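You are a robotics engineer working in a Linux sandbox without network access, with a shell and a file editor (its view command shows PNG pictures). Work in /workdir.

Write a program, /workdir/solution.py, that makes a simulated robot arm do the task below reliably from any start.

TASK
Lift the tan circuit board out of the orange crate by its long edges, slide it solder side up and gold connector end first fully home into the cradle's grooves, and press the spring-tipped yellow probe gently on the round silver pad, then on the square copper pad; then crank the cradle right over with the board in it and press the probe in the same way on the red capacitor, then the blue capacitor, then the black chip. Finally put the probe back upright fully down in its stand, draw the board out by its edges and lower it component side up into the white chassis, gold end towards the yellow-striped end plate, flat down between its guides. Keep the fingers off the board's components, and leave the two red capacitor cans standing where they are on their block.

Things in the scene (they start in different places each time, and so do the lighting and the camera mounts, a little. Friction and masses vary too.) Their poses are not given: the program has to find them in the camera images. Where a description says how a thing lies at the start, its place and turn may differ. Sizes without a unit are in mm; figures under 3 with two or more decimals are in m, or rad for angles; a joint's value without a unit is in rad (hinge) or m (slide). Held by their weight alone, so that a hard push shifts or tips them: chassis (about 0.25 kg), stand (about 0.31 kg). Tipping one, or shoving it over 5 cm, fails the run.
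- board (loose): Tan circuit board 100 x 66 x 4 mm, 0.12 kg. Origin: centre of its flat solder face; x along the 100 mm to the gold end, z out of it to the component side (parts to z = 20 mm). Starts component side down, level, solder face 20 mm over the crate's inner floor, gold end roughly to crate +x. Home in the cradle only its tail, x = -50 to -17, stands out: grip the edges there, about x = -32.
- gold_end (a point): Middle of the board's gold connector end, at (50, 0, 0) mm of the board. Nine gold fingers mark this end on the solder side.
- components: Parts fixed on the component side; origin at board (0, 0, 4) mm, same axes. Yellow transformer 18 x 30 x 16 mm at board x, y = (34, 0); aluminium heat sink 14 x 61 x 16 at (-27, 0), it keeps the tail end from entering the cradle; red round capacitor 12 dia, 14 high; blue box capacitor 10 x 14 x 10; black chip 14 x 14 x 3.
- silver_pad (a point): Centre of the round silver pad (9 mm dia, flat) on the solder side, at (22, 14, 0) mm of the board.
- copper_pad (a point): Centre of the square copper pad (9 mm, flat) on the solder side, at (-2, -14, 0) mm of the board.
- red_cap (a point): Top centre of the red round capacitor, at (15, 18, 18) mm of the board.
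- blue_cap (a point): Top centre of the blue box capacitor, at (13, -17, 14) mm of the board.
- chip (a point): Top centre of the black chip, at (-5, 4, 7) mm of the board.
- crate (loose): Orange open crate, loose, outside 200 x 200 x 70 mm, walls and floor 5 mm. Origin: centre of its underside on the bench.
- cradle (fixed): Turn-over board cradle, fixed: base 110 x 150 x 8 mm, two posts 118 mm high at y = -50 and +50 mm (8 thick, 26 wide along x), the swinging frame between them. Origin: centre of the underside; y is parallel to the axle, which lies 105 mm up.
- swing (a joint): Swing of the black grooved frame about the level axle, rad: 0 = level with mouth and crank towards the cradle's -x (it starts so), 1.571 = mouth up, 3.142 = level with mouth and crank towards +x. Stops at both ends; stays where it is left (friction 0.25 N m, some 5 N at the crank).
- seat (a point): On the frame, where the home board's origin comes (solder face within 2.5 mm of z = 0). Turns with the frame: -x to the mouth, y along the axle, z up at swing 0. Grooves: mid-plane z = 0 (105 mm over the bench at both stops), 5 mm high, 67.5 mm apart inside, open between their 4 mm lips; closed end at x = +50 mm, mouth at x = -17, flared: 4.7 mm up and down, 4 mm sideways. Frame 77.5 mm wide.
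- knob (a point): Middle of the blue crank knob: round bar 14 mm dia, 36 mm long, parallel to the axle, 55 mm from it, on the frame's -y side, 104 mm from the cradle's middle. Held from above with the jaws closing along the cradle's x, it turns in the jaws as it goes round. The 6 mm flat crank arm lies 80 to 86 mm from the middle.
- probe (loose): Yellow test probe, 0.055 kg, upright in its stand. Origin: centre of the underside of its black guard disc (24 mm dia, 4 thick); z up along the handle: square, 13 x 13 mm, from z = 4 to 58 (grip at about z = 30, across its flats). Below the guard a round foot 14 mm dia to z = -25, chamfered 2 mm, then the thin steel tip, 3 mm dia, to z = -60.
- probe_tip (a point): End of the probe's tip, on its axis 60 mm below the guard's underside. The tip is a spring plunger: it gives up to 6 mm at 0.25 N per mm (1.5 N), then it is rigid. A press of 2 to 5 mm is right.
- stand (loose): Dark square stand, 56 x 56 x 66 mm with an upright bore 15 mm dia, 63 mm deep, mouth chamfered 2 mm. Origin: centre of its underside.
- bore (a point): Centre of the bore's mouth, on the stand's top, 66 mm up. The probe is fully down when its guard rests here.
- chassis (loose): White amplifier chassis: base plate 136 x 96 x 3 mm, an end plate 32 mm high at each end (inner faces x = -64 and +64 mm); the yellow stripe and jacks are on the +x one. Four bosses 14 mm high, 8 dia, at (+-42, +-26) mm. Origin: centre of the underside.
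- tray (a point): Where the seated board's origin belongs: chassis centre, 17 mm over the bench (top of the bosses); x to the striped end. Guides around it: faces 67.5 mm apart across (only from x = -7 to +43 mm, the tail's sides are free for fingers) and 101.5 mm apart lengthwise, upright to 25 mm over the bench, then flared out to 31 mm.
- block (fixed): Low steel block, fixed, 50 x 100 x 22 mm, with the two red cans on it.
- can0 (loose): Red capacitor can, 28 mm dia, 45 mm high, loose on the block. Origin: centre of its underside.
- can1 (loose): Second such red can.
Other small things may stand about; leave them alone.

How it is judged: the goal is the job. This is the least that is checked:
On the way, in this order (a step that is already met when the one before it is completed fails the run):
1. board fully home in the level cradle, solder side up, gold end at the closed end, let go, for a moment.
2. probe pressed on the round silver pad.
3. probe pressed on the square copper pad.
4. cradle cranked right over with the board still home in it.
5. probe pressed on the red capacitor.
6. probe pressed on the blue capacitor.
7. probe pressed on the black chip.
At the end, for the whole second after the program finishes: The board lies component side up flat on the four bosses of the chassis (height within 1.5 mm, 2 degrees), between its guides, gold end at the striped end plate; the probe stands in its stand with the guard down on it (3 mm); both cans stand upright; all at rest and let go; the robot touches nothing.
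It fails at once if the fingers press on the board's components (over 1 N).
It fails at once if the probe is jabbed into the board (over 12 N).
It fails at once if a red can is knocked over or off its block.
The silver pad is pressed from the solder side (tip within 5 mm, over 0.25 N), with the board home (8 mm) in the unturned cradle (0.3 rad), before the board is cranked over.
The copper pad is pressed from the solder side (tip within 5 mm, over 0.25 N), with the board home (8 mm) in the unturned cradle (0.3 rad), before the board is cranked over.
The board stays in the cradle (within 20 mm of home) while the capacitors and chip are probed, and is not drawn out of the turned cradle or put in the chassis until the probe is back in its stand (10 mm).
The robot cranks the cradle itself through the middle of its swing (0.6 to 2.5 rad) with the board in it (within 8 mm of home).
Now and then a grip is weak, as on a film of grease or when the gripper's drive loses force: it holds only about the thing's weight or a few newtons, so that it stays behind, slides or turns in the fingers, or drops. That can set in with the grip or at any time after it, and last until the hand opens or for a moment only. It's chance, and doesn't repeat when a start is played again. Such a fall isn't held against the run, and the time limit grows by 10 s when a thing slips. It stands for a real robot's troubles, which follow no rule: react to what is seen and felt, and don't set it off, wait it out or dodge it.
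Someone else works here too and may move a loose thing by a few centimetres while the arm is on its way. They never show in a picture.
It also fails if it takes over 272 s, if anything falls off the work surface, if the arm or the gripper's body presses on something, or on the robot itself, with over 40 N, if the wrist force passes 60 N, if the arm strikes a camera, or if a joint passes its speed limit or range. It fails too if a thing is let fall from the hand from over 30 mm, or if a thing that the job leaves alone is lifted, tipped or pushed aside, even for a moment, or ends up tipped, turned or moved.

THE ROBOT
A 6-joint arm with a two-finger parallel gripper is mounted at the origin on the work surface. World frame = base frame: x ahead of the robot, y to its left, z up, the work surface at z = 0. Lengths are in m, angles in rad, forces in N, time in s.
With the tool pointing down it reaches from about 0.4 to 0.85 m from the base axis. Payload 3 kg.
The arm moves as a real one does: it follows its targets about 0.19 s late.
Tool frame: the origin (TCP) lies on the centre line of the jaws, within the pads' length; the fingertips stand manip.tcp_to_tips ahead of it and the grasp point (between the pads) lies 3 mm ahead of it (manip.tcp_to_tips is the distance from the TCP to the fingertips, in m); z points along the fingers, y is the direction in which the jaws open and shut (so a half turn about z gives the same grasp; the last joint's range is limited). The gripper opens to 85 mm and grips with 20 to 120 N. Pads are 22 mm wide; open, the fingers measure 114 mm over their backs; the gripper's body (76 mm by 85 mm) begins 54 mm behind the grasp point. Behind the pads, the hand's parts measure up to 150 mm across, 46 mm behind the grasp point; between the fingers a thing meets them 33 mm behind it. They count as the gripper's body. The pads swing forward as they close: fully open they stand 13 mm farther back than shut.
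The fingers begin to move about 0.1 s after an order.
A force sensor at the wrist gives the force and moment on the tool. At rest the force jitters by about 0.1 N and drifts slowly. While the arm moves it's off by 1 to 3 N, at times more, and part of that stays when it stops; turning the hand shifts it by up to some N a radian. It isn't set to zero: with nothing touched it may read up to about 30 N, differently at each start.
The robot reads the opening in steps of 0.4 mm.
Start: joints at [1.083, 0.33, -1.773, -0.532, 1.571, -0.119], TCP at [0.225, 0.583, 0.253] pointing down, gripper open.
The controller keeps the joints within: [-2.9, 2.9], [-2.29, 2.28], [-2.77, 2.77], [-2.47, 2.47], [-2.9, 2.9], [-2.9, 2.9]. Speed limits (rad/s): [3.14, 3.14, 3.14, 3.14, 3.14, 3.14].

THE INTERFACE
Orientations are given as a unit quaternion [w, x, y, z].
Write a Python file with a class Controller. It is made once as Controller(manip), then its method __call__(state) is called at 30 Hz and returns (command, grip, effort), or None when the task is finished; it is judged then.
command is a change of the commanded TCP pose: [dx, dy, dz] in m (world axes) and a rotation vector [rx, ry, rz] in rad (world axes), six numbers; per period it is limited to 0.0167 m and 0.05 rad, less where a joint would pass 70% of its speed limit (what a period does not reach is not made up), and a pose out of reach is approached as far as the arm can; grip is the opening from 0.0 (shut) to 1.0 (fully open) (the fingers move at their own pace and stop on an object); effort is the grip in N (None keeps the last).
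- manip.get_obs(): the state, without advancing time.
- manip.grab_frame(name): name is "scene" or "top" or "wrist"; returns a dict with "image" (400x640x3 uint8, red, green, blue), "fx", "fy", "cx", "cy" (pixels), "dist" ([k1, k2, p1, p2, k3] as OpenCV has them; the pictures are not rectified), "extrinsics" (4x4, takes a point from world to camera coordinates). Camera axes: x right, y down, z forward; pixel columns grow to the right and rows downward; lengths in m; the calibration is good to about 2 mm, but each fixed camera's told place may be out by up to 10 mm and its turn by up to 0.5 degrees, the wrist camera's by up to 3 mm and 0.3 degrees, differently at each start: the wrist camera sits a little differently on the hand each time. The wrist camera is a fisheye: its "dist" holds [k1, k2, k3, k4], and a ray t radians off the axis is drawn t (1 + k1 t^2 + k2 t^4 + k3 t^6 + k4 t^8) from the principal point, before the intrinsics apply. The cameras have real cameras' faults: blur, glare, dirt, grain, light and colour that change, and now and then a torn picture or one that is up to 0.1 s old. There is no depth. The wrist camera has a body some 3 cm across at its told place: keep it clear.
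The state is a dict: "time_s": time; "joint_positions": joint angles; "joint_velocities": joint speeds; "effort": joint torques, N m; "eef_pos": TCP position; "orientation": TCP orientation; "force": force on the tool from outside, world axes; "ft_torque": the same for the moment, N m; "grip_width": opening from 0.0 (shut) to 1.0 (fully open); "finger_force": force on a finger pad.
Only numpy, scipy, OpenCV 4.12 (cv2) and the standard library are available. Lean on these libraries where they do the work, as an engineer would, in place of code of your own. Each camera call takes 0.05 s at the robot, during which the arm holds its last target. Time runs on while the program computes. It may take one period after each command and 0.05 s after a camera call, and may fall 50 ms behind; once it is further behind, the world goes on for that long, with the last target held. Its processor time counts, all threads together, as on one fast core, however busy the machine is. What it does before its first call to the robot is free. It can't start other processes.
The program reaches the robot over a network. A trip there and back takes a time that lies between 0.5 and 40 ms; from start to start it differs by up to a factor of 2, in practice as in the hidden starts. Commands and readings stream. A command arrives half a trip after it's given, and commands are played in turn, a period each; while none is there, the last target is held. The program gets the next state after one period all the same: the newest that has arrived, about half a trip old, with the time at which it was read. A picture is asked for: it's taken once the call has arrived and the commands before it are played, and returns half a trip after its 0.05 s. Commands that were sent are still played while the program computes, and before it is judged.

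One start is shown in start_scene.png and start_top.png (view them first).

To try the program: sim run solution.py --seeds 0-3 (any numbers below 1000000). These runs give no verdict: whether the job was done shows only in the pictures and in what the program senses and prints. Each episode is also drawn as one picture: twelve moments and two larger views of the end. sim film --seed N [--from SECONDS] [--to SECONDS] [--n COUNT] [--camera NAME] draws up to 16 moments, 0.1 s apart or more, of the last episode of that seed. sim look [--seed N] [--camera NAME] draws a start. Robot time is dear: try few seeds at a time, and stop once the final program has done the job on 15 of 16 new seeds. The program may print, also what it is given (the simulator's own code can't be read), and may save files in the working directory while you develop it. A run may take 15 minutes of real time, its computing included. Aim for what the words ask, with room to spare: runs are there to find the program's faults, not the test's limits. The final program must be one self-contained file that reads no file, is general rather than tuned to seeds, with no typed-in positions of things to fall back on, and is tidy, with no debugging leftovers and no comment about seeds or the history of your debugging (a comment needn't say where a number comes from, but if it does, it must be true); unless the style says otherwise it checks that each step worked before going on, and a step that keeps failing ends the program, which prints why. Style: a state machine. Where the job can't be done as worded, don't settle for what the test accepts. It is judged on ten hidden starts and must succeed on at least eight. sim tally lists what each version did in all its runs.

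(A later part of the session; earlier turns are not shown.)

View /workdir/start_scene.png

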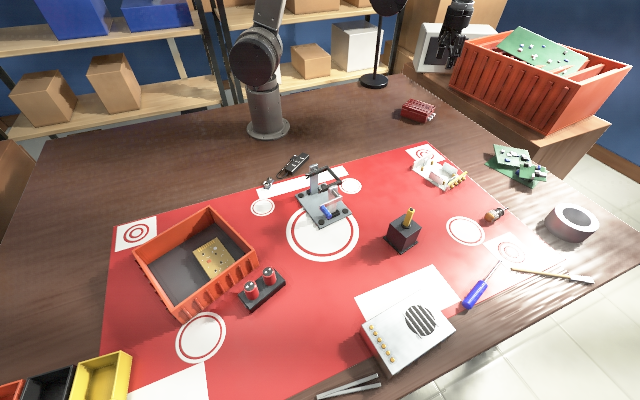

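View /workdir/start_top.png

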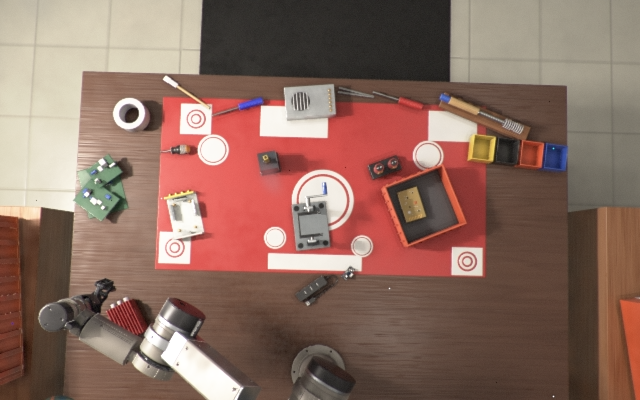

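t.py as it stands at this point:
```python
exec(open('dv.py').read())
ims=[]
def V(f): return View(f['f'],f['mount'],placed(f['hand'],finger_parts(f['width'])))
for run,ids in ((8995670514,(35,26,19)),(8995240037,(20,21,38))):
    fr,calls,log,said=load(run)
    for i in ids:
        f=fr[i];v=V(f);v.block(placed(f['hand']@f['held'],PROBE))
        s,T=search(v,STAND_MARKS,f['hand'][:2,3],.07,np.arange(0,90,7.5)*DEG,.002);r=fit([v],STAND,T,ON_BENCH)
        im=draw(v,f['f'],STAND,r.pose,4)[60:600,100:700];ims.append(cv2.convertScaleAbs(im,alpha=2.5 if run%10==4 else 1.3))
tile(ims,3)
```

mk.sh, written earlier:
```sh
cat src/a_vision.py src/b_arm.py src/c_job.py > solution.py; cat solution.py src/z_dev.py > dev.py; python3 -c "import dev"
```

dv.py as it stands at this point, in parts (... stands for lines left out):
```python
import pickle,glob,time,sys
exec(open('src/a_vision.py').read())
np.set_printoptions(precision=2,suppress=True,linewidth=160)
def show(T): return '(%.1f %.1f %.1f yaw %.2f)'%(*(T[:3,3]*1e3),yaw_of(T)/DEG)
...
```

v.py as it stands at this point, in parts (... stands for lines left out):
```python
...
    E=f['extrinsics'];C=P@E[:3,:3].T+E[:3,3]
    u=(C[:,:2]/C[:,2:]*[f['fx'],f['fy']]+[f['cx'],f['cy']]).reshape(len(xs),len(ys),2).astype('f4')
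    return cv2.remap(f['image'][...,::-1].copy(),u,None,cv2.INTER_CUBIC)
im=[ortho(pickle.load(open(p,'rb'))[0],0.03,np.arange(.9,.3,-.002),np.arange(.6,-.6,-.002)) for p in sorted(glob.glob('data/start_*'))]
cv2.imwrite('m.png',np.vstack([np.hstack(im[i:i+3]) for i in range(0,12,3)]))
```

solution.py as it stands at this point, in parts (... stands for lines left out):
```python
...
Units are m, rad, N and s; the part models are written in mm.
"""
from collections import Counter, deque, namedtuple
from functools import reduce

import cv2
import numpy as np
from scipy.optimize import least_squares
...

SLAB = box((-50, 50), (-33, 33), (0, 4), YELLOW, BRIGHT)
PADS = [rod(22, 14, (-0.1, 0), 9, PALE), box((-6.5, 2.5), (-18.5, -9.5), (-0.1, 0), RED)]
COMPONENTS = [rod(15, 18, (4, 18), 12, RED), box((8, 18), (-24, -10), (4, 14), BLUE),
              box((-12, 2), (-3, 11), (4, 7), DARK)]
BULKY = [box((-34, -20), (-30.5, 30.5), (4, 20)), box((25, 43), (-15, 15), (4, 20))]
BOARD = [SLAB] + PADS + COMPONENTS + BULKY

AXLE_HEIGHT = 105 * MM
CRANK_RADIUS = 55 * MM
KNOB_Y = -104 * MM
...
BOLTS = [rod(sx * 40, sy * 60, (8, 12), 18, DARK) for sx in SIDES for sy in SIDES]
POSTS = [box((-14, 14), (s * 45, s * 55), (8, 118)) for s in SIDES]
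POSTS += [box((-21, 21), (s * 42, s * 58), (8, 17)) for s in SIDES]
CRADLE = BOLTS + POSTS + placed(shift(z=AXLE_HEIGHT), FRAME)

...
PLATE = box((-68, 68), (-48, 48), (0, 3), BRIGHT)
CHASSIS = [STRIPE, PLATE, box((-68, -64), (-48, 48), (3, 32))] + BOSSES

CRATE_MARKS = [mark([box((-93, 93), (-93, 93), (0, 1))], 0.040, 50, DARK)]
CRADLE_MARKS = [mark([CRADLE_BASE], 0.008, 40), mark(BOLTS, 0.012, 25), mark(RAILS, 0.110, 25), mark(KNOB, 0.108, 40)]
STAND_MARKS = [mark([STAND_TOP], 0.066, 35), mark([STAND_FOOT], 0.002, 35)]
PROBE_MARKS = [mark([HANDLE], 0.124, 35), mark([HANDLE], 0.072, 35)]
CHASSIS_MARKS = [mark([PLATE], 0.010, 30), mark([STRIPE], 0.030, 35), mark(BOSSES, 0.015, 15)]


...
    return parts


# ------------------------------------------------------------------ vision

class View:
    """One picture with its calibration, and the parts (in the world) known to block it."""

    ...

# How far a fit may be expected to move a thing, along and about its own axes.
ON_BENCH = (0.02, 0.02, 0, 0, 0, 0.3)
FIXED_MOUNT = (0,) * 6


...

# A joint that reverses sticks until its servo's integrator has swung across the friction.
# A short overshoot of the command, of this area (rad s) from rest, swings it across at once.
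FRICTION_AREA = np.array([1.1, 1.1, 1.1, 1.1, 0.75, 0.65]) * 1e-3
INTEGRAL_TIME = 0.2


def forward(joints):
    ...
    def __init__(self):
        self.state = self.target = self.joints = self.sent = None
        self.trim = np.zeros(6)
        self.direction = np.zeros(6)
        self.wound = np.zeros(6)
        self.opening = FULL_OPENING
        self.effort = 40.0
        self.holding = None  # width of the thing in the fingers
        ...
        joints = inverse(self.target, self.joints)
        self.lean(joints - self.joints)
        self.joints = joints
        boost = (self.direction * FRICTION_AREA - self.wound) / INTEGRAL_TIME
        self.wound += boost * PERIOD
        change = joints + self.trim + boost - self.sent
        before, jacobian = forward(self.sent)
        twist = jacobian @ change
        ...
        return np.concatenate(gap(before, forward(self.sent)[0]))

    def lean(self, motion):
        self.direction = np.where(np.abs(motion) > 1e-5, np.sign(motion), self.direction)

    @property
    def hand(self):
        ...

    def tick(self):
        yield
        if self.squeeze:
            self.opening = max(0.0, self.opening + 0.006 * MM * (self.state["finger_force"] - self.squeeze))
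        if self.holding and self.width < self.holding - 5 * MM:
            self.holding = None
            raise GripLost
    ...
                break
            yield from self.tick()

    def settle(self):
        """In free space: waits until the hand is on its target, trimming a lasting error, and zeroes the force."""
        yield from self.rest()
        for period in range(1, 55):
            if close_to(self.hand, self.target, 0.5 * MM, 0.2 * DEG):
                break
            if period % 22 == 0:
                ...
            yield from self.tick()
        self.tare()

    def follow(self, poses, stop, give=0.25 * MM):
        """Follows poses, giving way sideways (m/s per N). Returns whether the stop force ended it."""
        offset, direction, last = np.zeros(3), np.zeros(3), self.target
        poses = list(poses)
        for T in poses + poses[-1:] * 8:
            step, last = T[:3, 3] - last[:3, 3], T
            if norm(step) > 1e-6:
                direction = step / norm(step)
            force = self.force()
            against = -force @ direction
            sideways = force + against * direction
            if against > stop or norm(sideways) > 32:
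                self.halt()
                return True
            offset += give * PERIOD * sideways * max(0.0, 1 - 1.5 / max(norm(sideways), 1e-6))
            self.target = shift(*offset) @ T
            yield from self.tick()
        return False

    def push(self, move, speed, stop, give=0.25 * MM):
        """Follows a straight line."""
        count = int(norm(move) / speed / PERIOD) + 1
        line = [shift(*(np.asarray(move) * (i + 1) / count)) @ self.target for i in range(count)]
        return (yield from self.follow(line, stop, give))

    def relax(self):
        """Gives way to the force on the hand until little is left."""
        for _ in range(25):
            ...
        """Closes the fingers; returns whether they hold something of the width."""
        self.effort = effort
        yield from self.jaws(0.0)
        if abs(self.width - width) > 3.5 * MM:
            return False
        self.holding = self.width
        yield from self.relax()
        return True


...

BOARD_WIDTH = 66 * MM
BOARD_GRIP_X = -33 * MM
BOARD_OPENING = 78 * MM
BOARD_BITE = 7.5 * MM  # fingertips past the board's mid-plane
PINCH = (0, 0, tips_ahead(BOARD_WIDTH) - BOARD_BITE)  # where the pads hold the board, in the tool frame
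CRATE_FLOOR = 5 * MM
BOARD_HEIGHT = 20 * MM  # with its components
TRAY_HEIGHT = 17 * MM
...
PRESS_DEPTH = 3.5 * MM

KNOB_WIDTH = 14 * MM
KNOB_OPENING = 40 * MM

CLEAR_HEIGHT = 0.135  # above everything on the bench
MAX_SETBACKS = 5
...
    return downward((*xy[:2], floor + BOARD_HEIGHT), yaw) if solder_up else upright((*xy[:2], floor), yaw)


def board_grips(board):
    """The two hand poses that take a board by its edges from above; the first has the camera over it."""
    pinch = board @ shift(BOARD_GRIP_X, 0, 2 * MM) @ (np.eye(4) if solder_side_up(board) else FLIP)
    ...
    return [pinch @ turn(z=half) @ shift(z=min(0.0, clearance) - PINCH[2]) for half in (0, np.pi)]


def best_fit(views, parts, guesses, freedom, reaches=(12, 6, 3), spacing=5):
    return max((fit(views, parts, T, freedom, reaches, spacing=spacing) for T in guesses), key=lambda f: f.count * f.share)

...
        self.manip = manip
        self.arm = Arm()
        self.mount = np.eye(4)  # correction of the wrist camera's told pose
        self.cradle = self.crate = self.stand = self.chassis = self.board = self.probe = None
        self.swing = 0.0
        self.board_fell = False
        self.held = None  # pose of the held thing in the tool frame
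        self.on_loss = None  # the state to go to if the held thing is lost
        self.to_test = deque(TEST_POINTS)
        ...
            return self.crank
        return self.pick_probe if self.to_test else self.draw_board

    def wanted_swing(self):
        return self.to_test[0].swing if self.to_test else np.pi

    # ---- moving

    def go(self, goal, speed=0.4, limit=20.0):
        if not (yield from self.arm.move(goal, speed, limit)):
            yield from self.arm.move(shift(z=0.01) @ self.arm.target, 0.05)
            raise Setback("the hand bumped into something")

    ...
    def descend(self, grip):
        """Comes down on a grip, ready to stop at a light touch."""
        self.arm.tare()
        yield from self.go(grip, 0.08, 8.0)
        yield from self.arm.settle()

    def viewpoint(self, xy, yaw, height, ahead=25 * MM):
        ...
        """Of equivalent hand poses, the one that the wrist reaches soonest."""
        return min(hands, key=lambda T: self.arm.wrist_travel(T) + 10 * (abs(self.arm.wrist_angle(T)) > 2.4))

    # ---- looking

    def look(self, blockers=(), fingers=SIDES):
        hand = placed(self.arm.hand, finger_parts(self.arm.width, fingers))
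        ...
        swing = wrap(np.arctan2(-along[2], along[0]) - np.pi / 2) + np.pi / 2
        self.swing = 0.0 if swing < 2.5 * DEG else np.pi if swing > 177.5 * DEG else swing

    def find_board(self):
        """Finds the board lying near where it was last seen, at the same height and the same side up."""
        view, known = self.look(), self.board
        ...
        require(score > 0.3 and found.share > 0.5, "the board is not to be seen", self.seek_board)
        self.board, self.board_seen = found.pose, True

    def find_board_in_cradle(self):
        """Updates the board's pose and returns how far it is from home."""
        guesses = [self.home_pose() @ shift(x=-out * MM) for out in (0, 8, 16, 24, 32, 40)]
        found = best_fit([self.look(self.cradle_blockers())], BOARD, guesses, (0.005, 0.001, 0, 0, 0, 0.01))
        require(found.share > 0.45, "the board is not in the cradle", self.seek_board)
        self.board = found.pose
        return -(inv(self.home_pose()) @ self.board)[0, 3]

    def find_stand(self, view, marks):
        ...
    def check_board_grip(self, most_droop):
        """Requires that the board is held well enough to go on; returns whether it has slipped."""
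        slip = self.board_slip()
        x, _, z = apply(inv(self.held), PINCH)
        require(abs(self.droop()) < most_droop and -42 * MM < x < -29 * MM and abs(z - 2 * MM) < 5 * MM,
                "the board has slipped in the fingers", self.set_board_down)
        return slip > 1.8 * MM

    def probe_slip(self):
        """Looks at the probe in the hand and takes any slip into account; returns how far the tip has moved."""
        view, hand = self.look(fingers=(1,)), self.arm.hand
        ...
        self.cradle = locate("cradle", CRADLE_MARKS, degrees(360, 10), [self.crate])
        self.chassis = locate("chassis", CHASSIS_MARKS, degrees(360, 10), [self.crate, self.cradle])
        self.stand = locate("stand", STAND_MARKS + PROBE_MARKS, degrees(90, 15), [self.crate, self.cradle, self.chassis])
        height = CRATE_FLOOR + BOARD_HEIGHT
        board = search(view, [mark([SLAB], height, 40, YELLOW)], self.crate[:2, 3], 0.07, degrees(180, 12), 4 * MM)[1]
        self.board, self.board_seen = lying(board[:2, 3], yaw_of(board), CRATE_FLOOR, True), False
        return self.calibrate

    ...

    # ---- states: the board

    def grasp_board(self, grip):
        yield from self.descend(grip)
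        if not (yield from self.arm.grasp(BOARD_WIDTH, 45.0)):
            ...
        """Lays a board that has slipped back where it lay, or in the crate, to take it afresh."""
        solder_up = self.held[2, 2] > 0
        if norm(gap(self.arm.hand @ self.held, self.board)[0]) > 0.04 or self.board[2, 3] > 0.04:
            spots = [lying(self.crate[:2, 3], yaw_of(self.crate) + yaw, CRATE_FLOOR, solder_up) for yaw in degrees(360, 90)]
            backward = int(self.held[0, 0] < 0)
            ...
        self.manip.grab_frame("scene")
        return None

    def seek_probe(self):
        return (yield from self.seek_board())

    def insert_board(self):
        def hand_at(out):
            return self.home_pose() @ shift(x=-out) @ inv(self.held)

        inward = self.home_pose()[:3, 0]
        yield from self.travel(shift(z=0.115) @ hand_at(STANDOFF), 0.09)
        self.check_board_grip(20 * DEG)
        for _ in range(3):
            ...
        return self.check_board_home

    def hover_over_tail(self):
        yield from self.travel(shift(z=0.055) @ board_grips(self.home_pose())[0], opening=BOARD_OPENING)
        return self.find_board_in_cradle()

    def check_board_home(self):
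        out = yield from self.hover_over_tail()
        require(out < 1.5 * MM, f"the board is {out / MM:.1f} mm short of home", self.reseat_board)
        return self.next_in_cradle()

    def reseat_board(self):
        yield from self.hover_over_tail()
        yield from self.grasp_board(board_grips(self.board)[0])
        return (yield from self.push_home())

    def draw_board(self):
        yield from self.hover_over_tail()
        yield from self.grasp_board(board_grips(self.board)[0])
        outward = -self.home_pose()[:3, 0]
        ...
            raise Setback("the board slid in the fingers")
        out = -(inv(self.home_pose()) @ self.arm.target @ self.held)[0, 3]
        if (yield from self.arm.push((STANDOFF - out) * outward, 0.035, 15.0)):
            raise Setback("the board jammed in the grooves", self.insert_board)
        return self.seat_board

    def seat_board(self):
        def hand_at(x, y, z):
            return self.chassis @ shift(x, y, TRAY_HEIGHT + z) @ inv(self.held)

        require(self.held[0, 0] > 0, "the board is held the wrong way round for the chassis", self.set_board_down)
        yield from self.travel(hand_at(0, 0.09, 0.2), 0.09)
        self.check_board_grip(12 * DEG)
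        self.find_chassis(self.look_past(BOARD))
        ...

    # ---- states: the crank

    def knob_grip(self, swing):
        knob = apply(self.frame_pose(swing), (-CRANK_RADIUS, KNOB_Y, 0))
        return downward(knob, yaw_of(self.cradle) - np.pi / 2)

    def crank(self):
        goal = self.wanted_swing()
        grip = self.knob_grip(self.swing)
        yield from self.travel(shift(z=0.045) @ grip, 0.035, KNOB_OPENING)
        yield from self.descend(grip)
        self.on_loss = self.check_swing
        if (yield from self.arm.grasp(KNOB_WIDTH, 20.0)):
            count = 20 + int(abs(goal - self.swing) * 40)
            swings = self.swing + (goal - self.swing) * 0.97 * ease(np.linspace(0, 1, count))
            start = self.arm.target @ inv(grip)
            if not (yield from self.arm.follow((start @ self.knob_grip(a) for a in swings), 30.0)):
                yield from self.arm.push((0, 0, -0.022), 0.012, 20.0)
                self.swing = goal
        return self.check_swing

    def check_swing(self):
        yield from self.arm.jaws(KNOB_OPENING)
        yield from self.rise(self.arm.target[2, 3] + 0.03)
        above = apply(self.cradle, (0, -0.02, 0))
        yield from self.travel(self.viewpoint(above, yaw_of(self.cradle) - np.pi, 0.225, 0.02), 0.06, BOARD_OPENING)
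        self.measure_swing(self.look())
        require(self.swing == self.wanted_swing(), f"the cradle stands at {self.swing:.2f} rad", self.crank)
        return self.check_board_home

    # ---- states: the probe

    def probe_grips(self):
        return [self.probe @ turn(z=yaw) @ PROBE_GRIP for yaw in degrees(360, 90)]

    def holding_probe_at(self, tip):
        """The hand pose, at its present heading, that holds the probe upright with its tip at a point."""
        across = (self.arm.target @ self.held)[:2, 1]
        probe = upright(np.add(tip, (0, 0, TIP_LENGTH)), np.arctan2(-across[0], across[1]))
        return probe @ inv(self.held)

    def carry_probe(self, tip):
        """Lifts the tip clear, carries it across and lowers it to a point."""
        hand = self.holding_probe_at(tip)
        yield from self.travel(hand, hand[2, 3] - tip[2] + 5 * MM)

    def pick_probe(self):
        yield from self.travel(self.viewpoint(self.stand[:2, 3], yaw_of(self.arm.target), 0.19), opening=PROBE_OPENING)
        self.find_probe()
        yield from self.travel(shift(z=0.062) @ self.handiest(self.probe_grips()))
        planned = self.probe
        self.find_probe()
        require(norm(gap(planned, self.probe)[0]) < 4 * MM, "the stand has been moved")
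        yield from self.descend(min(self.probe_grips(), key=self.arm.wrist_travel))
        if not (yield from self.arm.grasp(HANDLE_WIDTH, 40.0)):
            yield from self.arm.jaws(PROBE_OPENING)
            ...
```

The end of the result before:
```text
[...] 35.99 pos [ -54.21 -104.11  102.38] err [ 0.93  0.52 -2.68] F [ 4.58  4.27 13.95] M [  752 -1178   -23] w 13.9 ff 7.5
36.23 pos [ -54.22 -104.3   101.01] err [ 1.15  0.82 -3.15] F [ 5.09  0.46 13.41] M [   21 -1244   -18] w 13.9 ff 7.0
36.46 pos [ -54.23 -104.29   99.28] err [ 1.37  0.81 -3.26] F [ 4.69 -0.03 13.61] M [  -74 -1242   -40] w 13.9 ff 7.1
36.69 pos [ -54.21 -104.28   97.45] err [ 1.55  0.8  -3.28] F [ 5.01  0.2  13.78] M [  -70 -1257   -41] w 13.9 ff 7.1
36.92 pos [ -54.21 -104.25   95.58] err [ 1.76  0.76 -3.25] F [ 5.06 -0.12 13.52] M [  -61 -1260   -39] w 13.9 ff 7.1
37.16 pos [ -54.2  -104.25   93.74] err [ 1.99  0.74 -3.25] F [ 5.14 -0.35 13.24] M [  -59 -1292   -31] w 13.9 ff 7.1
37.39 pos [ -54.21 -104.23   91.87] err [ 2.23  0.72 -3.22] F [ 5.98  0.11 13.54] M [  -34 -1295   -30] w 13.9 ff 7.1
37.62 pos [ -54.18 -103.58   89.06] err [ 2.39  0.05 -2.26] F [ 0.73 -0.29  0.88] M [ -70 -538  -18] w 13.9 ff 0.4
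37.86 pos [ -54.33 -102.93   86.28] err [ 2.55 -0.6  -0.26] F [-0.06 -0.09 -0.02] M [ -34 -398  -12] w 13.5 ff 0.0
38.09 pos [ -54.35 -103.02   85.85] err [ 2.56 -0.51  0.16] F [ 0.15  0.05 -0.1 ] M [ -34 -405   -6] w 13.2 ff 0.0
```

```bash
cd /workdir; python3 - <<'E'
import re
def sub(s,a,b):
    assert a in s,a
    return s.replace(a,b)
def between(s,a,b,new):
    i=s.index(a);j=s.index(b,i) if b else len(s);return s[:i]+new+s[j:]
s=open('src/a_vision.py').read()
s=between(s,"COMPONENTS = [","AXLE_HEIGHT",'''COMPONENTS = [box((8, 18), (-24, -10), (4, 14), BLUE), box((-12, 2), (-3, 11), (4, 7), DARK),
              box((25, 43), (-15, 15), (19, 20), BRIGHT), rod(15, 18, (4, 18), 12, PALE)]
BULKY = [box((-34, -20), (-30.5, 30.5), (4, 20)), box((25.5, 42.5), (-14.5, 14.5), (4, 19))]
BOARD = [SLAB] + PADS + COMPONENTS + BULKY

CRATE_FLOOR = box((-95, 95), (-95, 95), (4.9, 5), GREY)
CRATE_WALLS = [box((-104, 104), (s * 95, s * 104), (0, 70)) for s in SIDES]
CRATE_WALLS += placed(turn(z=np.pi / 2), CRATE_WALLS)
BLOCK = box((-25, 25), (-50, 50), (0, 22), DARK)
CANS = box((-25, 25), (-50, 50), (0, 67))

''')
s=sub(s,"CRATE_MARKS = [mark([box((-93, 93), (-93, 93), (0, 1))], 0.040, 50, DARK)]","CHASSIS_WALLS = [box((s * 50, s * 68), (-48, 48), (0, 33)) for s in SIDES] + [box((-7, 43), (-40, 40), (0, 31))]\n\nCRATE_MARKS = [mark([CRATE_FLOOR], 0.040, 50, DARK)]")
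s=sub(s,"+ BOSSES\n\nCHASSIS_WALLS","+ BOSSES\nCHASSIS_WALLS")
s=sub(s,"CHASSIS_MARKS =",'''LYING_PROBE = turn(y=-np.pi / 2)  # tip towards +x
CHASSIS_MARKS =''')
s=sub(s,'''

# ------------------------------------------------------------------ vision''','''

def hand_points(opening):
    """Points on the outside of the fingers, knuckles, body and camera, in the tool frame."""
    half, tip = opening / 2 / MM, tips_ahead(opening) / MM
    rings = ((11, half, tip), (11, half + 8, tip), (14, half + 15, tip - 36), (15, half + 32.5, tip - 48),
             (38, 43, -51), (20, 65, -75), (45, 45, -150))
    points = [(u * x, s * y, z) for x, y, z in rings for u in (-1, 0, 1) for s in SIDES]
    return np.array(points + [(85, 20, -110)]) * MM


def clearance(points, obstacles):
    """Least distance of points from (upright pose, box) obstacles, each reaching down to the bench."""
    least = np.inf
    for T, part in obstacles:
        local = apply(inv(T), points)
        low, high = part.corners.min(axis=0), part.corners.max(axis=0)
        least = min(least, np.c_[local - high, (low - local)[:, :2]].max(axis=1).min())
    return least


# ------------------------------------------------------------------ vision''')
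s=sub(s,"FIXED_MOUNT =","LOOSE = (0.02, 0.02, 0.02, 0.3, 0.3, 0.3)\nFIXED_MOUNT =")
open('src/a_vision.py','w').write(s)

s=open('src/b_arm.py').read()
s=sub(s,"np.array([1.1, 1.1, 1.1, 1.1, 0.75, 0.65])","np.array([1.28, 1.25, 1.32, 1.28, 0.98, 0.85])")
s=sub(s,"INTEGRAL_TIME = 0.2\n","INTEGRAL_TIME = 0.25\nLAG = 7  # periods by which the hand trails its target\n")
s=between(s,"        self.direction = np.zeros(6)","        self.opening = FULL","""        self.direction = np.zeros(6)  # of each joint's last motion
        self.idle = np.zeros(6)  # seconds since then
        self.wound = np.zeros(6)  # estimate of the servos' integrators
""")
s=sub(s,'''        boost = (self.direction * FRICTION_AREA - self.wound) / INTEGRAL_TIME
        self.wound += boost * PERIOD
''','''        moving = self.idle < 0.7
        boost = moving * (self.direction * FRICTION_AREA - self.wound) / INTEGRAL_TIME
        error = ~moving * (joints - self.state["joint_positions"])
        self.wound = np.clip(self.wound + (boost + error) * PERIOD, -FRICTION_AREA, FRICTION_AREA)
        self.idle += PERIOD
''')
s=sub(s,'''        self.direction = np.where(np.abs(motion) > 1e-5, np.sign(motion), self.direction)
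''','''        moves = np.abs(motion) > 1e-5
        self.direction[moves], self.idle[moves] = np.sign(motion[moves]), 0.0
''')
s=sub(s,"def settle(self):","def settle(self, tolerance=0.5 * MM):").replace("close_to(self.hand, self.target, 0.5 * MM, 0.2 * DEG)","close_to(self.hand, self.target, tolerance, 0.3 * DEG)")
s=between(s,"    def follow(","    def push(",'''    def follow(self, poses, stop, give=0.25 * MM):
        """Follows poses, giving way sideways (m/s per N). Returns whether the stop force ended it."""
        offset, last = np.zeros(3), self.target
        steps = deque(maxlen=LAG)
        for T in chain(poses, [None] * (LAG + 1)):
            if T is not None:
                steps.append(T[:3, 3] - last[:3, 3])
                last = T
            direction = steps[0] / max(norm(steps[0]), 1e-9)
            force = self.force()
            against = -force @ direction
            sideways = force + against * direction
            if against > stop or norm(sideways) > 32:
                self.halt()
                return True
            offset += give * PERIOD * sideways * max(0.0, 1 - 1.5 / max(norm(sideways), 1e-6))
            self.target = shift(*offset) @ last
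            yield from self.tick()
        return False

''')
s=between(s,"    def relax(","    def jaws(","")
s=sub(s,'''        if abs(self.width - width) > 3.5 * MM:
            return False
        self.holding = self.width
        yield from self.relax()
        return True''','''        if abs(self.width - width) < 3.5 * MM:
            self.holding = self.width
        return bool(self.holding)''')
s=sub(s,'''        if self.squeeze:
            self.opening = max(0.0, self.opening + 0.006 * MM * (self.state["finger_force"] - self.squeeze))
''','''        if self.squeeze:
            self.opening = max(0.0, self.opening + 0.008 * MM * (self.state["finger_force"] - self.squeeze))
''')
open('src/b_arm.py','w').write(s)
s=open('src/a_vision.py').read();s=sub(s,"from functools import reduce\n","from functools import reduce\nfrom itertools import chain\n");open('src/a_vision.py','w').write(s)

s=open('src/c_job.py').read()
s=sub(s,"BOARD_OPENING = 78","BOARD_OPENING = 74").replace("CRATE_FLOOR = 5 * MM","FLOOR_HEIGHT = 5 * MM  # in the crate").replace("CRATE_FLOOR +","FLOOR_HEIGHT +").replace(", CRATE_FLOOR,",", FLOOR_HEIGHT,")
s=sub(s,"KNOB_OPENING = 40 * MM\n","KNOB_OPENING = 36 * MM\nKNOB_SQUEEZE = 9.0\n")
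s=between(s,"def board_grips(","def best_fit",'''def board_grip(board, backward=False, x=BOARD_GRIP_X):
    """The hand pose that takes a board by its edges from above, the camera over the gold end unless backward."""
    pinch = board @ shift(x, 0, 2 * MM) @ (np.eye(4) if solder_side_up(board) else FLIP)
    return pinch @ turn(z=np.pi * backward) @ shift(z=-PINCH[2])


def above_floor(hand, opening, floor):
    """The hand pose, raised if need be so that the fingertips clear a floor."""
    lowest = apply(hand, hand_points(opening))[:, 2].min()
    return shift(z=max(0.0, floor + MM - lowest)) @ hand


def lowest_point(T, parts):
    return min(apply(T, part.corners)[:, 2].min() for part in parts)


''')
s=sub(s,"self.cradle = self.crate = self.stand = self.chassis = self.board = self.probe = None","self.cradle = self.crate = self.stand = self.chassis = self.block = self.board = self.probe = None\n        self.parked = None  # a hand pose that is out of the top camera's way")
s=sub(s,"        self.board_fell = False\n","        self.board_seen = False  # closely enough to tell its ends apart\n        self.board_flat = True  # known to lie flat in the crate\n")
s=sub(s,"        yield from self.go(grip, 0.08, 8.0)\n        yield from self.arm.settle()","        yield from self.go(grip, 0.08, 8.0)\n        yield from self.arm.settle(0.8 * MM)")
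s=sub(s,"    # ---- looking\n",'''    def obstacles(self):
        things = ((self.crate, CRATE_WALLS), (self.chassis, CHASSIS_WALLS), (self.block, [CANS]),
                  (self.stand, STAND + placed(shift(z=STAND_HEIGHT), [HANDLE])),
                  (self.cradle, [CRADLE_BASE] + POSTS + placed(shift(z=AXLE_HEIGHT) @ turn(y=self.swing), FRAME)))
        return [(T, part) for T, parts in things for part in parts]

    def room_for(self, hand, opening):
        """How far the hand stays from the things on the bench; very negative if it is out of reach."""
        if not self.arm.can_reach(hand):
            return -1.0
        return clearance(apply(hand, hand_points(opening)), self.obstacles())

    # ---- looking
''')
s=between(s,"    def find_board(self):","    def find_board_in_cradle",'''    def find_crate(self, view):
        """Follows the crate if it is in view."""
        if norm(gap(self.crate, self.arm.hand)[0][:2]) < 0.15:
            view.block(placed(self.board, [SLAB]))
            floor = [mark([CRATE_FLOOR], FLOOR_HEIGHT, 25)]
            rough = search(view, floor, self.crate[:2, 3], 0.06, yaw_of(self.crate) + degrees(21, 2.5, -20), 3 * MM)[1]
            found = fit([view], [CRATE_FLOOR], rough, ON_BENCH, spacing=8)
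            if found.share > 0.5:
                self.crate = found.pose

    def find_board(self, earlier=()):
        """Finds the board near where it was last seen; returns the view, to be used with the next one."""
        view, known = self.look(), self.board
        heights = [known[2, 3]] if self.board_flat or earlier else [0.004, 0.022, 0.045, 0.08, 0.115]
        sides = [solder_side_up(known)] if self.board_flat or earlier else [True, False]
        (score, rough), height = max(((search(view, [mark([SLAB], h, 40)], known[:2, 3], 0.07, degrees(180, 6), 2 * MM), h)
                                      for h in heights), key=lambda found: found[0][0])
        freedom = ON_BENCH if self.board_flat else LOOSE
        candidates = []
        for solder_up in sides:
            level = shift(z=height) @ rough @ (FLIP if solder_up else np.eye(4))
            tilts = [(0, 0)] if self.board_flat else [(0, 0), (0.4, 0), (-0.4, 0), (0, 0.4), (0, -0.4)]
            guesses = [level @ turn(*tilt) for tilt in tilts] + [known] * len(earlier)
            outline = best_fit([view], [SLAB], guesses, freedom, (16, 10, 6, 3)).pose
            for T in (outline, outline @ turn(z=np.pi)):
                familiar = self.board_seen and close_to(T, known, 0.06, 30 * DEG)
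                candidates.append((contrast_of(view, PADS if solder_up else COMPONENTS[:2], T) + 15 * familiar, T))
        best = max(candidates, key=lambda candidate: candidate[0])[1]
        views = [view, *earlier] if not self.board_flat and close_to(best, known, 8 * MM, 10 * DEG) else [view]
        found = fit(views, BOARD, best, freedom)
        require(score > 0.2 and found.share > 0.45, "the board is not to be seen", self.seek_board)
        self.board, self.board_seen = found.pose, True
        return view

''')
s=sub(s,'''        height = FLOOR_HEIGHT + BOARD_HEIGHT
''','''        self.block = self.scan(view, [mark([BLOCK], 0.02, 50)], degrees(180, 15), [self.crate, self.cradle, self.stand])[1]
        self.parked = self.arm.target
        height = FLOOR_HEIGHT + BOARD_HEIGHT
''')
s=sub(s,"self.board, self.board_seen = lying(board[:2, 3], yaw_of(board), FLOOR_HEIGHT, True), False","self.board = lying(board[:2, 3], yaw_of(board), FLOOR_HEIGHT, True)")
s=between(s,"    def grasp_board(","    def insert_board",'''    def choose_board_grip(self):
        """The usual grip at the tail if there is room for it, else the one with most room."""
        floor = FLOOR_HEIGHT if self.board_flat else min(lowest_point(self.board, BOARD), 0.008)

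        def grip(backward, x):
            return above_floor(board_grip(self.board, backward, x), BOARD_WIDTH, max(floor, 0.0))

        if self.room_for(grip(False, BOARD_GRIP_X), BOARD_OPENING) > 2 * MM:
            return grip(False, BOARD_GRIP_X)
        grips = [grip(backward, x * MM) for x in (0, 12, -12, 24, -24, 38, -38) for backward in (False, True)]
        rooms = [min(self.room_for(T, BOARD_OPENING), 8 * MM) for T in grips]
        require(max(rooms) > -5 * MM, "there is no room for the fingers at the board", self.seek_board)
        return grips[int(np.argmax(rooms))]

    def grasp_board(self, grip):
        yield from self.descend(grip)
        if not (yield from self.arm.grasp(BOARD_WIDTH, 45.0)):
            yield from self.arm.jaws(BOARD_OPENING)
            raise Setback("the fingers missed the board")
        self.held, self.on_loss = inv(grip) @ self.board, self.seek_board

    def pick_board(self):
        hand = self.handiest([downward(self.board[:3, 3], yaw_of(self.board) + half) for half in (0, np.pi)])
        yaw = yaw_of(self.board if self.board_seen else hand)
        yield from self.travel(self.viewpoint(self.board[:2, 3], yaw, 0.17 + 0.5 * self.board[2, 3]), opening=BOARD_OPENING)
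        first = self.find_board()
        self.find_crate(first)
        direct = self.chassis_ready() or solder_side_up(self.board) == (self.swing == 0)
        if not direct or self.swing not in (0, np.pi):
            return self.crank
        yield from self.travel(shift(z=0.05) @ self.choose_board_grip())
        planned = self.board
        self.find_board([first])
        require(close_to(planned, self.board, 5 * MM, 8 * DEG), "the board has been moved")
        grip = self.choose_board_grip()
        require(close_to(shift(z=0.05) @ grip, self.arm.target, 0.03, 12 * DEG), "the board needs another grip")
        yield from self.grasp_board(grip)
        yield from self.arm.move(shift(z=0.015) @ self.arm.target, 0.08)
        yield from self.arm.wait(0.5)
        yield from self.leave_cradle()
        self.check_board_grip(4 * DEG)
        return self.seat_board if self.chassis_ready() else self.insert_board

    def leave_cradle(self):
        """Pulls a board that fell under the cradle's frame out sideways."""
        x, y, z = (inv(self.cradle) @ self.board)[:3, 3]
        if abs(x) < 0.11 and -0.17 < y < 0.1 and z < 0.07:
            away = np.sign((inv(self.cradle) @ self.arm.hand)[0, 3]) * 0.12 - x
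            yield from self.arm.push(away * self.cradle[:3, 0], 0.05, 12.0)

    def set_board_down(self):
        """Lays the board in the middle of the crate, turned for a good grip, to take it afresh."""
        backward = self.held[0, 0] < 0
        yaw = self.arm.heading(self.arm.target) + np.pi * backward
        spots = [lying(self.crate[:2, 3], yaw + change, FLOOR_HEIGHT, self.held[2, 2] > 0) @ shift(x=0.01)
                 for change in sorted(degrees(181, 15, -180), key=abs)]
        self.board = next(T for T in spots
                          if all(abs(self.arm.wrist_angle(board_grip(T, b))) < 2.7 for b in (False, backward)))
        self.board_flat = True
        in_crate = np.abs((inv(self.crate) @ self.arm.hand)[:2, 3]).max() < 0.095 and self.arm.hand[2, 3] < 0.08
        if in_crate:
            yield from self.go(shift(z=0.008) @ self.laying_arc()[0], 0.1, 12.0)
        else:
            yield from self.travel(shift(z=0.2) @ board_grip(self.board, backward), 0.09)
            self.board_slip()
        arc = self.laying_arc()
        yield from self.arm.move(shift(z=0.003) @ arc[0], 0.1, 6.0)
        yield from self.arm.rest()
        self.arm.tare()
        if len(arc) > 15:
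            self.arm.opening, self.arm.squeeze = self.arm.width, 10.0
        yield from self.arm.follow(arc, 12.0)
        yield from self.arm.jaws(BOARD_OPENING)
        return self.pick_board

    def laying_arc(self):
        """Hand poses that lay the held board flat at self.board, pivoting it on its lower end."""
        pinch = apply(inv(self.held), PINCH)
        level = board_grip(self.board, self.held[0, 0] < 0, pinch[0])
        along, across = self.board[:3, 0], np.cross((0, 0, 1), self.board[:3, 0])
        lever = np.sign(self.droop()) * 50 * MM - pinch[0]
        poses = []
        for droop in np.linspace(self.droop(), 0, 10 + int(abs(self.droop()) * 75)):
            turned = turn(*(droop * across)) @ shift(*-self.board[:3, 3]) @ self.board @ shift(*-pinch)
            T = shift(*(lever * (1 - np.cos(droop)) * along)) @ level
            T[2, 3] = FLOOR_HEIGHT - lowest_point(turned, BOARD) + PINCH[2]
            poses.append(above_floor(T, BOARD_WIDTH, FLOOR_HEIGHT))
        return poses

    def seek_board(self):
        """Finds a board that has fallen, with the arm out of the top camera's way."""
        yield from self.arm.jaws(BOARD_OPENING)
        yield from self.travel(self.parked, 0.06)
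        view = View(self.manip.grab_frame("top"))
        score, found = self.scan(view, [mark([SLAB], 0.03, 40, YELLOW)], degrees(180, 12))
        require(score > 0.25, "the top camera does not show the board")
        self.board, self.board_seen, self.board_flat, self.in_cradle = shift(z=0.02) @ found, False, False, False
        if close_to(self.board, upright(self.home_pose()[:3, 3], yaw_of(found)), 0.1, np.inf):
            yield from self.travel(shift(z=0.055) @ board_grip(self.home_pose()))
            if self.fit_board_in_cradle().share > 0.7:
                return self.check_board_home
        return self.pick_board

''')
s=sub(s,'''        guesses = [self.home_pose() @ shift(x=-out * MM) for out in (0, 8, 16, 24, 32, 40)]
        found = best_fit([self.look(self.cradle_blockers())], BOARD, guesses, (0.005, 0.001, 0, 0, 0, 0.01))
''','''        found = self.fit_board_in_cradle()
''')
s=sub(s,"    def find_board_in_cradle(self):",'''    def fit_board_in_cradle(self):
        guesses = [self.home_pose() @ shift(x=-out * MM) for out in (0, 8, 16, 24, 32, 40)]
        return best_fit([self.look(self.cradle_blockers())], BOARD, guesses, (0.005, 0.001, 0, 0, 0, 0.01))

    def find_board_in_cradle(self):''')
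s=sub(s,'''        self.board = found.pose
        return -(inv''','''        self.board, self.in_cradle = found.pose, True
        return -(inv''')
s=sub(s,"        self.board_seen = False  #","        self.in_cradle = False\n        self.board_seen = False  #")
s=sub(s,'''    def wanted_swing(self):
        return self.to_test[0].swing if self.to_test else np.pi
''','''    def wanted_swing(self):
        if not self.in_cradle:
            return 0.0 if solder_side_up(self.board) else np.pi
        return self.to_test[0].swing if self.to_test else np.pi

    def chassis_ready(self):
        return not self.to_test and not solder_side_up(self.board)
''')
s=s.replace("board_grips(self.home_pose())[0]","board_grip(self.home_pose())").replace("board_grips(self.board)[0]","board_grip(self.board)")
s=sub(s,"require(out < 1.5 * MM,","require(out < 2 * MM,")
s=sub(s,'''        x, _, z = apply(inv(self.held), PINCH)
        require(abs(self.droop()) < most_droop and -42 * MM < x < -29 * MM and abs(z - 2 * MM) < 5 * MM,
                "the board has slipped in the fingers", self.set_board_down)
''','''        x, _, z = apply(inv(self.held), PINCH)
        depth = (z - 2 * MM) * np.sign(self.held[2, 2])
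        require(abs(self.droop()) < most_droop and -7 * MM < depth < 5 * MM,
                "the board has slipped in the fingers", self.set_board_down)
        require(self.held[0, 0] > 0 and -42 * MM < x < -29.5 * MM, "the board is not held by its tail", self.set_board_down)
''')
s=sub(s,'''        require(self.held[0, 0] > 0, "the board is held the wrong way round for the chassis", self.set_board_down)
''','')
s=sub(s,'''self.insert_board)
        return self.seat_board''','''self.insert_board)
        self.in_cradle = False
        return self.seat_board''')
s=between(s,"    def knob_grip(","    # ---- states: the probe",'''    def crank(self):
        """Takes the knob in a light grip, in which it can turn, and cranks to the wanted stop."""
        arm, goal = self.arm, self.wanted_swing()
        sense = 1 if goal else -1
        start = self.swing if goal else np.pi - self.swing  # progress counts from the other stop
        error = np.zeros(3)

        def hand_at(progress):
            """On the way up the knob rolls down the pad that pushes it, so the hand climbs a little faster."""
            knob = apply(self.frame_pose(progress if goal else np.pi - progress), (-CRANK_RADIUS, KNOB_Y, 0))
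            climb = (9 * min(progress, 1.1) - 4) * MM
            return downward(knob + error + (0, 0, climb), yaw_of(self.cradle) - np.pi / 2)

        def arc():
            """Between 20 and 90 degrees one pad pushes alone: clamped, the knob would wedge there."""
            progress = start
            while progress < np.pi:
                pushing = 20 * DEG < progress < 90 * DEG
                arm.squeeze = None if pushing else KNOB_SQUEEZE
                if pushing:
                    arm.opening = min(arm.opening + 0.1 * MM, KNOB_WIDTH + 1.5 * MM)
                progress += PERIOD * min(0.85, 0.22 + 0.6 * (progress - start), 0.2 + 1.2 * (np.pi - progress))
                yield hand_at(min(progress, np.pi))

        yield from self.travel(shift(z=0.045) @ hand_at(start), 0.035, KNOB_OPENING)
        frame = self.frame_pose(self.swing)
        knob = fit([self.look()], KNOB, frame, (0.002, 0, 0, 0, 0, 0))
        if knob.share > 0.6:
            error += (gap(frame, knob.pose)[0] @ self.cradle[:3, 0]) * self.cradle[:3, 0]
        yield from self.descend(hand_at(start))
        arm.effort = 20.0
        yield from arm.jaws(KNOB_WIDTH - 0.2 * MM)
        arm.squeeze, arm.holding, self.on_loss = KNOB_SQUEEZE, KNOB_WIDTH + 2 * MM, self.check_swing
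        yield from arm.wait(0.4)
        if not (yield from arm.follow(arc(), 30.0)):
            yield from arm.push((0, 0, -0.012), 0.008, 12.0)
        return self.check_swing

    def check_swing(self):
        yield from self.arm.jaws(KNOB_OPENING)
        yield from self.rise(self.arm.target[2, 3] + 0.035)
        above = apply(self.cradle, (0, -0.02, 0))
        yield from self.travel(self.viewpoint(above, yaw_of(self.cradle) - np.pi, 0.225, 0.02), 0.06, BOARD_OPENING)
        self.measure_swing(self.look())
        require(self.swing == self.wanted_swing(), f"the cradle stands at {self.swing:.2f} rad", self.crank)
        return self.check_board_home if self.in_cradle else self.pick_board

''')
s=sub(s,"        sense = 1 if goal else -1\n","")
s+='''
    def seek_probe(self):
        yield from self.arm.jaws(PROBE_OPENING)
        yield from self.rise(0.25)
        yield from self.arm.rest()
        self.look()
        self.manip.grab_frame("scene")
        return None
'''
open('src/c_job.py','w').write(s)
E
sh mk.sh; cat > t.py <<'E'
exec(open('solution.py').read());exec(open('dv.py').read().replace("exec(open('src/a_vision.py').read())",""))
for p in sorted(glob.glob('data/start_*')):
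    v=View(pickle.load(open(p,'rb'))[0]);sc=Controller.scan
    a=sc(v,CRATE_MARKS,degrees(90,5));b=sc(v,CRADLE_MARKS,degrees(360,10),[a[1]]);c=sc(v,CHASSIS_MARKS,degrees(360,10),[a[1],b[1]]);d=sc(v,STAND_MARKS+PROBE_MARKS,degrees(90,15),[a[1],b[1],c[1]]);e=sc(v,[mark([BLOCK],.02,50)],degrees(180,15),[a[1],b[1],d[1]])
    print(*['%.2f (%.0f %.0f %.0f)'%(s,*T[:2,3]*1e3,yaw_of(T)/DEG) for s,T in (a,b,c,d,e)],(inv(b[1])@d[1])[:2,3]*1e3)
E
python3 t.py; time sim run dev.py --seeds 0-3
```

```text
1.00 (538 356 65) 0.87 (458 96 90) 0.65 (562 -412 -10) 0.81 (630 -256 75) 0.83 (682 172 150) [-352. -172.]
0.99 (550 364 10) 0.73 (558 88 80) 0.65 (414 -344 0) 0.69 (682 196 0) 0.83 (634 -288 165) [ 127.89 -103.36]
0.99 (446 -312 15) 0.78 (606 -20 100) 0.79 (434 436 10) 0.78 (622 -312 0) 0.73 (566 296 15) [-290.34   34.95]
0.98 (474 -232 0) 0.82 (602 4 90) 0.79 (518 320 -20) 0.81 (658 216 15) 0.81 (650 -228 15) [212. -56.]
1.00 (414 -268 0) 0.83 (454 -4 90) 0.69 (394 248 -10) 0.76 (582 232 45) 0.91 (610 -124 0) [ 236. -128.]
1.00 (510 308 10) 0.83 (554 -112 90) 0.81 (554 -384 -20) 0.77 (582 -260 0) 0.92 (682 156 0) [-148.  -28.]
0.96 (426 -244 25) 0.80 (546 56 70) 0.81 (578 400 -10) 0.85 (586 240 60) 0.93 (598 -164 165) [186.58  25.34]
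0.99 (414 436 10) 0.84 (458 100 80) 0.72 (566 -268 10) 0.81 (686 -204 0) 0.93 (642 184 165) [-259.79 -277.33]
0.97 (522 -184 60) 0.88 (502 72 80) 0.68 (434 324 -10) 0.70 (658 -272 75) 0.99 (626 244 15) [-311.68 -213.36]
0.98 (470 384 20) 0.75 (462 108 70) 0.81 (518 -380 20) 0.81 (622 172 75) 0.98 (598 -180 165) [ 114.86 -128.46]
0.92 (494 -364 30) 0.80 (546 20 90) 0.73 (494 220 10) 0.82 (662 148 45) 0.89 (638 -124 15) [ 128. -116.]
0.85 (338 -392 15) 0.74 (570 -56 100) 0.63 (350 260 -10) 0.68 (602 140 0) 0.78 (526 -368 15) [187.47 -65.55]
seed 0: ran (148.07 s, 1.49 s of it while the program computed)
  peaks (forces smoothed over 0.04 s; joint_speed as a share of its limit): {'wrist_N': 18.43, 'joint_speed': 0.55}
  printed:
       0.0 s  survey
    data/run_1353537514
       0.2 s  calibrate
      11.1 s  pick_board
      20.5 s  insert_board
      29.2 s  check_board_home
      30.3 s  pick_probe
      36.1 s  press
      41.7 s  pressed the silver pad by 3.2 mm
      41.7 s  press
      47.0 s  pressed the copper pad by 3.3 mm
      47.0 s  stow_probe
      56.4 s  check_probe_stowed
      57.6 s  crank
      69.5 s  check_swing
      73.2 s  check_board_home
      74.8 s  pick_probe
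      80.8 s  press
      87.2 s  pressed the red capacitor by 3.6 mm
      87.2 s  press
      91.5 s  pressed the blue capacitor by 2.9 mm
      91.5 s  press
      95.8 s  pressed the black chip by 2.9 mm
      95.8 s  stow_probe
     104.2 s  check_probe_stowed
     105.5 s  draw_board
     112.0 s  seat_board
     118.3 s  seat_board: the chassis has been moved
     118.3 s  seat_board
     124.0 s  seat_board: the chassis has been moved
     124.0 s  seat_board
     129.7 s  seat_board: the chassis has been moved
     129.7 s  seat_board
     135.3 s  seat_board: the chassis has been moved
     135.3 s  seat_board
     141.0 s  seat_board: the chassis has been moved
     141.0 s  seat_board
     146.6 s  seat_board: the chassis has been moved
     146.6 s  giving up, seat_board keeps failing: the chassis has been moved
seed 1: ran (156.34 s, 3.2 s of it while the program computed)
  peaks (forces smoothed over 0.04 s; joint_speed as a share of its limit): {'wrist_N': 21.46, 'joint_speed': 0.57}
  printed:
       0.0 s  survey
    data/run_1353380364
       0.2 s  calibrate
      10.6 s  pick_board
      16.7 s  insert_board
      26.9 s  check_board_home
      28.0 s  pick_probe
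      34.0 s  press
      39.2 s  pressed the silver pad by 2.7 mm
      39.2 s  press
      44.5 s  pressed the copper pad by 3.5 mm
      44.5 s  stow_probe
      52.9 s  check_probe_stowed
      54.1 s  crank
      64.8 s  check_swing
      68.6 s  check_swing: the cradle stands at 2.89 rad
      68.6 s  crank
      75.0 s  check_swing
      78.6 s  check_board_home
      80.2 s  pick_probe
      86.1 s  press
      91.2 s  pressed the red capacitor by 2.7 mm
      91.2 s  press
      95.5 s  pressed the blue capacitor by 3.7 mm
      95.5 s  press
     100.8 s  pressed the black chip by 3.2 mm
     100.8 s  stow_probe
     111.0 s  check_probe_stowed
     112.5 s  draw_board
     118.6 s  seat_board
     125.6 s  seat_board: the chassis has been moved
     125.6 s  seat_board
     131.5 s  seat_board: the chassis has been moved
     131.5 s  seat_board
     137.4 s  seat_board: the chassis has been moved
     137.4 s  seat_board
     143.2 s  seat_board: the chassis has been moved
     143.2 s  seat_board
     149.0 s  seat_board: the chassis has been moved
     149.0 s  seat_board
     154.9 s  seat_board: the chassis has been moved
     154.9 s  giving up, seat_board keeps failing: the chassis has been moved
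seed 2: ran (142.41 s, 2.11 s of it while the program computed)
  peaks (forces smoothed over 0.04 s; joint_speed as a share of its limit): {'wrist_N': 18.42, 'joint_speed': 0.55}; upsets: ['chassis was moved 19 mm at 31.8 s']
  printed:
       0.0 s  survey
    data/run_1353478032
       0.2 s  calibrate
      11.0 s  pick_board
      18.0 s  insert_board
      27.1 s  check_board_home
      28.1 s  pick_probe
      33.7 s  press
      39.1 s  pressed the silver pad by 2.8 mm
      39.1 s  press
      43.5 s  pressed the copper pad by 4.0 mm
      43.5 s  stow_probe
      51.7 s  check_probe_stowed
      52.9 s  crank
      64.1 s  check_swing
      67.8 s  check_board_home
      69.2 s  pick_probe
      74.9 s  press
      80.7 s  pressed the red capacitor by 3.1 mm
      80.7 s  press
      85.0 s  pressed the blue capacitor by 3.4 mm
      85.0 s  press
      89.3 s  pressed the black chip by 3.1 mm
      89.3 s  stow_probe
      98.8 s  check_probe_stowed
     100.1 s  draw_board
     106.2 s  seat_board
     112.2 s  seat_board: the chassis has been moved
     112.2 s  seat_board
     117.9 s  seat_board: the chassis has been moved
     117.9 s  seat_board
     123.7 s  seat_board: the chassis has been moved
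     123.7 s  seat_board
     129.6 s  seat_board: the chassis has been moved
     129.6 s  seat_board
     135.3 s  seat_board: the chassis has been moved
     135.3 s  seat_board
     141.0 s  seat_board: the chassis has been moved
     141.0 s  giving up, seat_board keeps failing: the chassis has been moved
seed 3: ran (163.15 s, 3.34 s of it while the program computed)
  peaks (forces smoothed over 0.04 s; joint_speed as a share of its limit): {'wrist_N': 28.22, 'joint_speed': 0.48}; upsets: ['chassis was moved 25 mm at 40.9 s']
  printed:
       0.0 s  survey
    data/run_1353509187
       0.2 s  calibrate
      10.3 s  pick_board
      20.3 s  pick_board: the board is not held by its tail
      20.3 s  set_board_down
      22.6 s  pick_board
      28.5 s  insert_board
      38.4 s  check_board_home
      39.6 s  pick_probe
      46.5 s  press
      52.6 s  pressed the silver pad by 2.5 mm
      52.6 s  press
      57.0 s  pressed the copper pad by 2.8 mm
      57.0 s  stow_probe
      66.7 s  check_probe_stowed
      68.0 s  crank
      78.5 s  check_swing
      82.3 s  check_board_home
      83.9 s  pick_probe
      90.9 s  press
      97.5 s  pressed the red capacitor by 3.1 mm
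      97.5 s  press
     102.5 s  pressed the blue capacitor by 2.6 mm
     102.5 s  press
     107.5 s  pressed the black chip by 3.1 mm
     107.5 s  stow_probe
     117.2 s  check_probe_stowed
     118.4 s  draw_board
     125.4 s  seat_board
     132.6 s  seat_board: the chassis has been moved
     132.6 s  seat_board
     138.4 s  seat_board: the chassis has been moved
     138.4 s  seat_board
     144.2 s  seat_board: the chassis has been moved
     144.2 s  seat_board
     150.0 s  seat_board: the chassis has been moved
     150.0 s  seat_board
     155.9 s  seat_board: the chassis has been moved
     155.9 s  seat_board
     161.7 s  seat_board: the chassis has been moved
     161.7 s  giving up, seat_board keeps failing: the chassis has been moved
seed 0 drawn, picture: /workdir/pics/film_25_0.png
seed 1 drawn, picture: /workdir/pics/film_25_1.png
seed 2 drawn, picture: /workdir/pics/film_25_2.png
seed 3 drawn, picture: /workdir/pics/film_25_3.png
4 run

real	5m38.775s
user	0m0.030s
sys	0m0.008s
```

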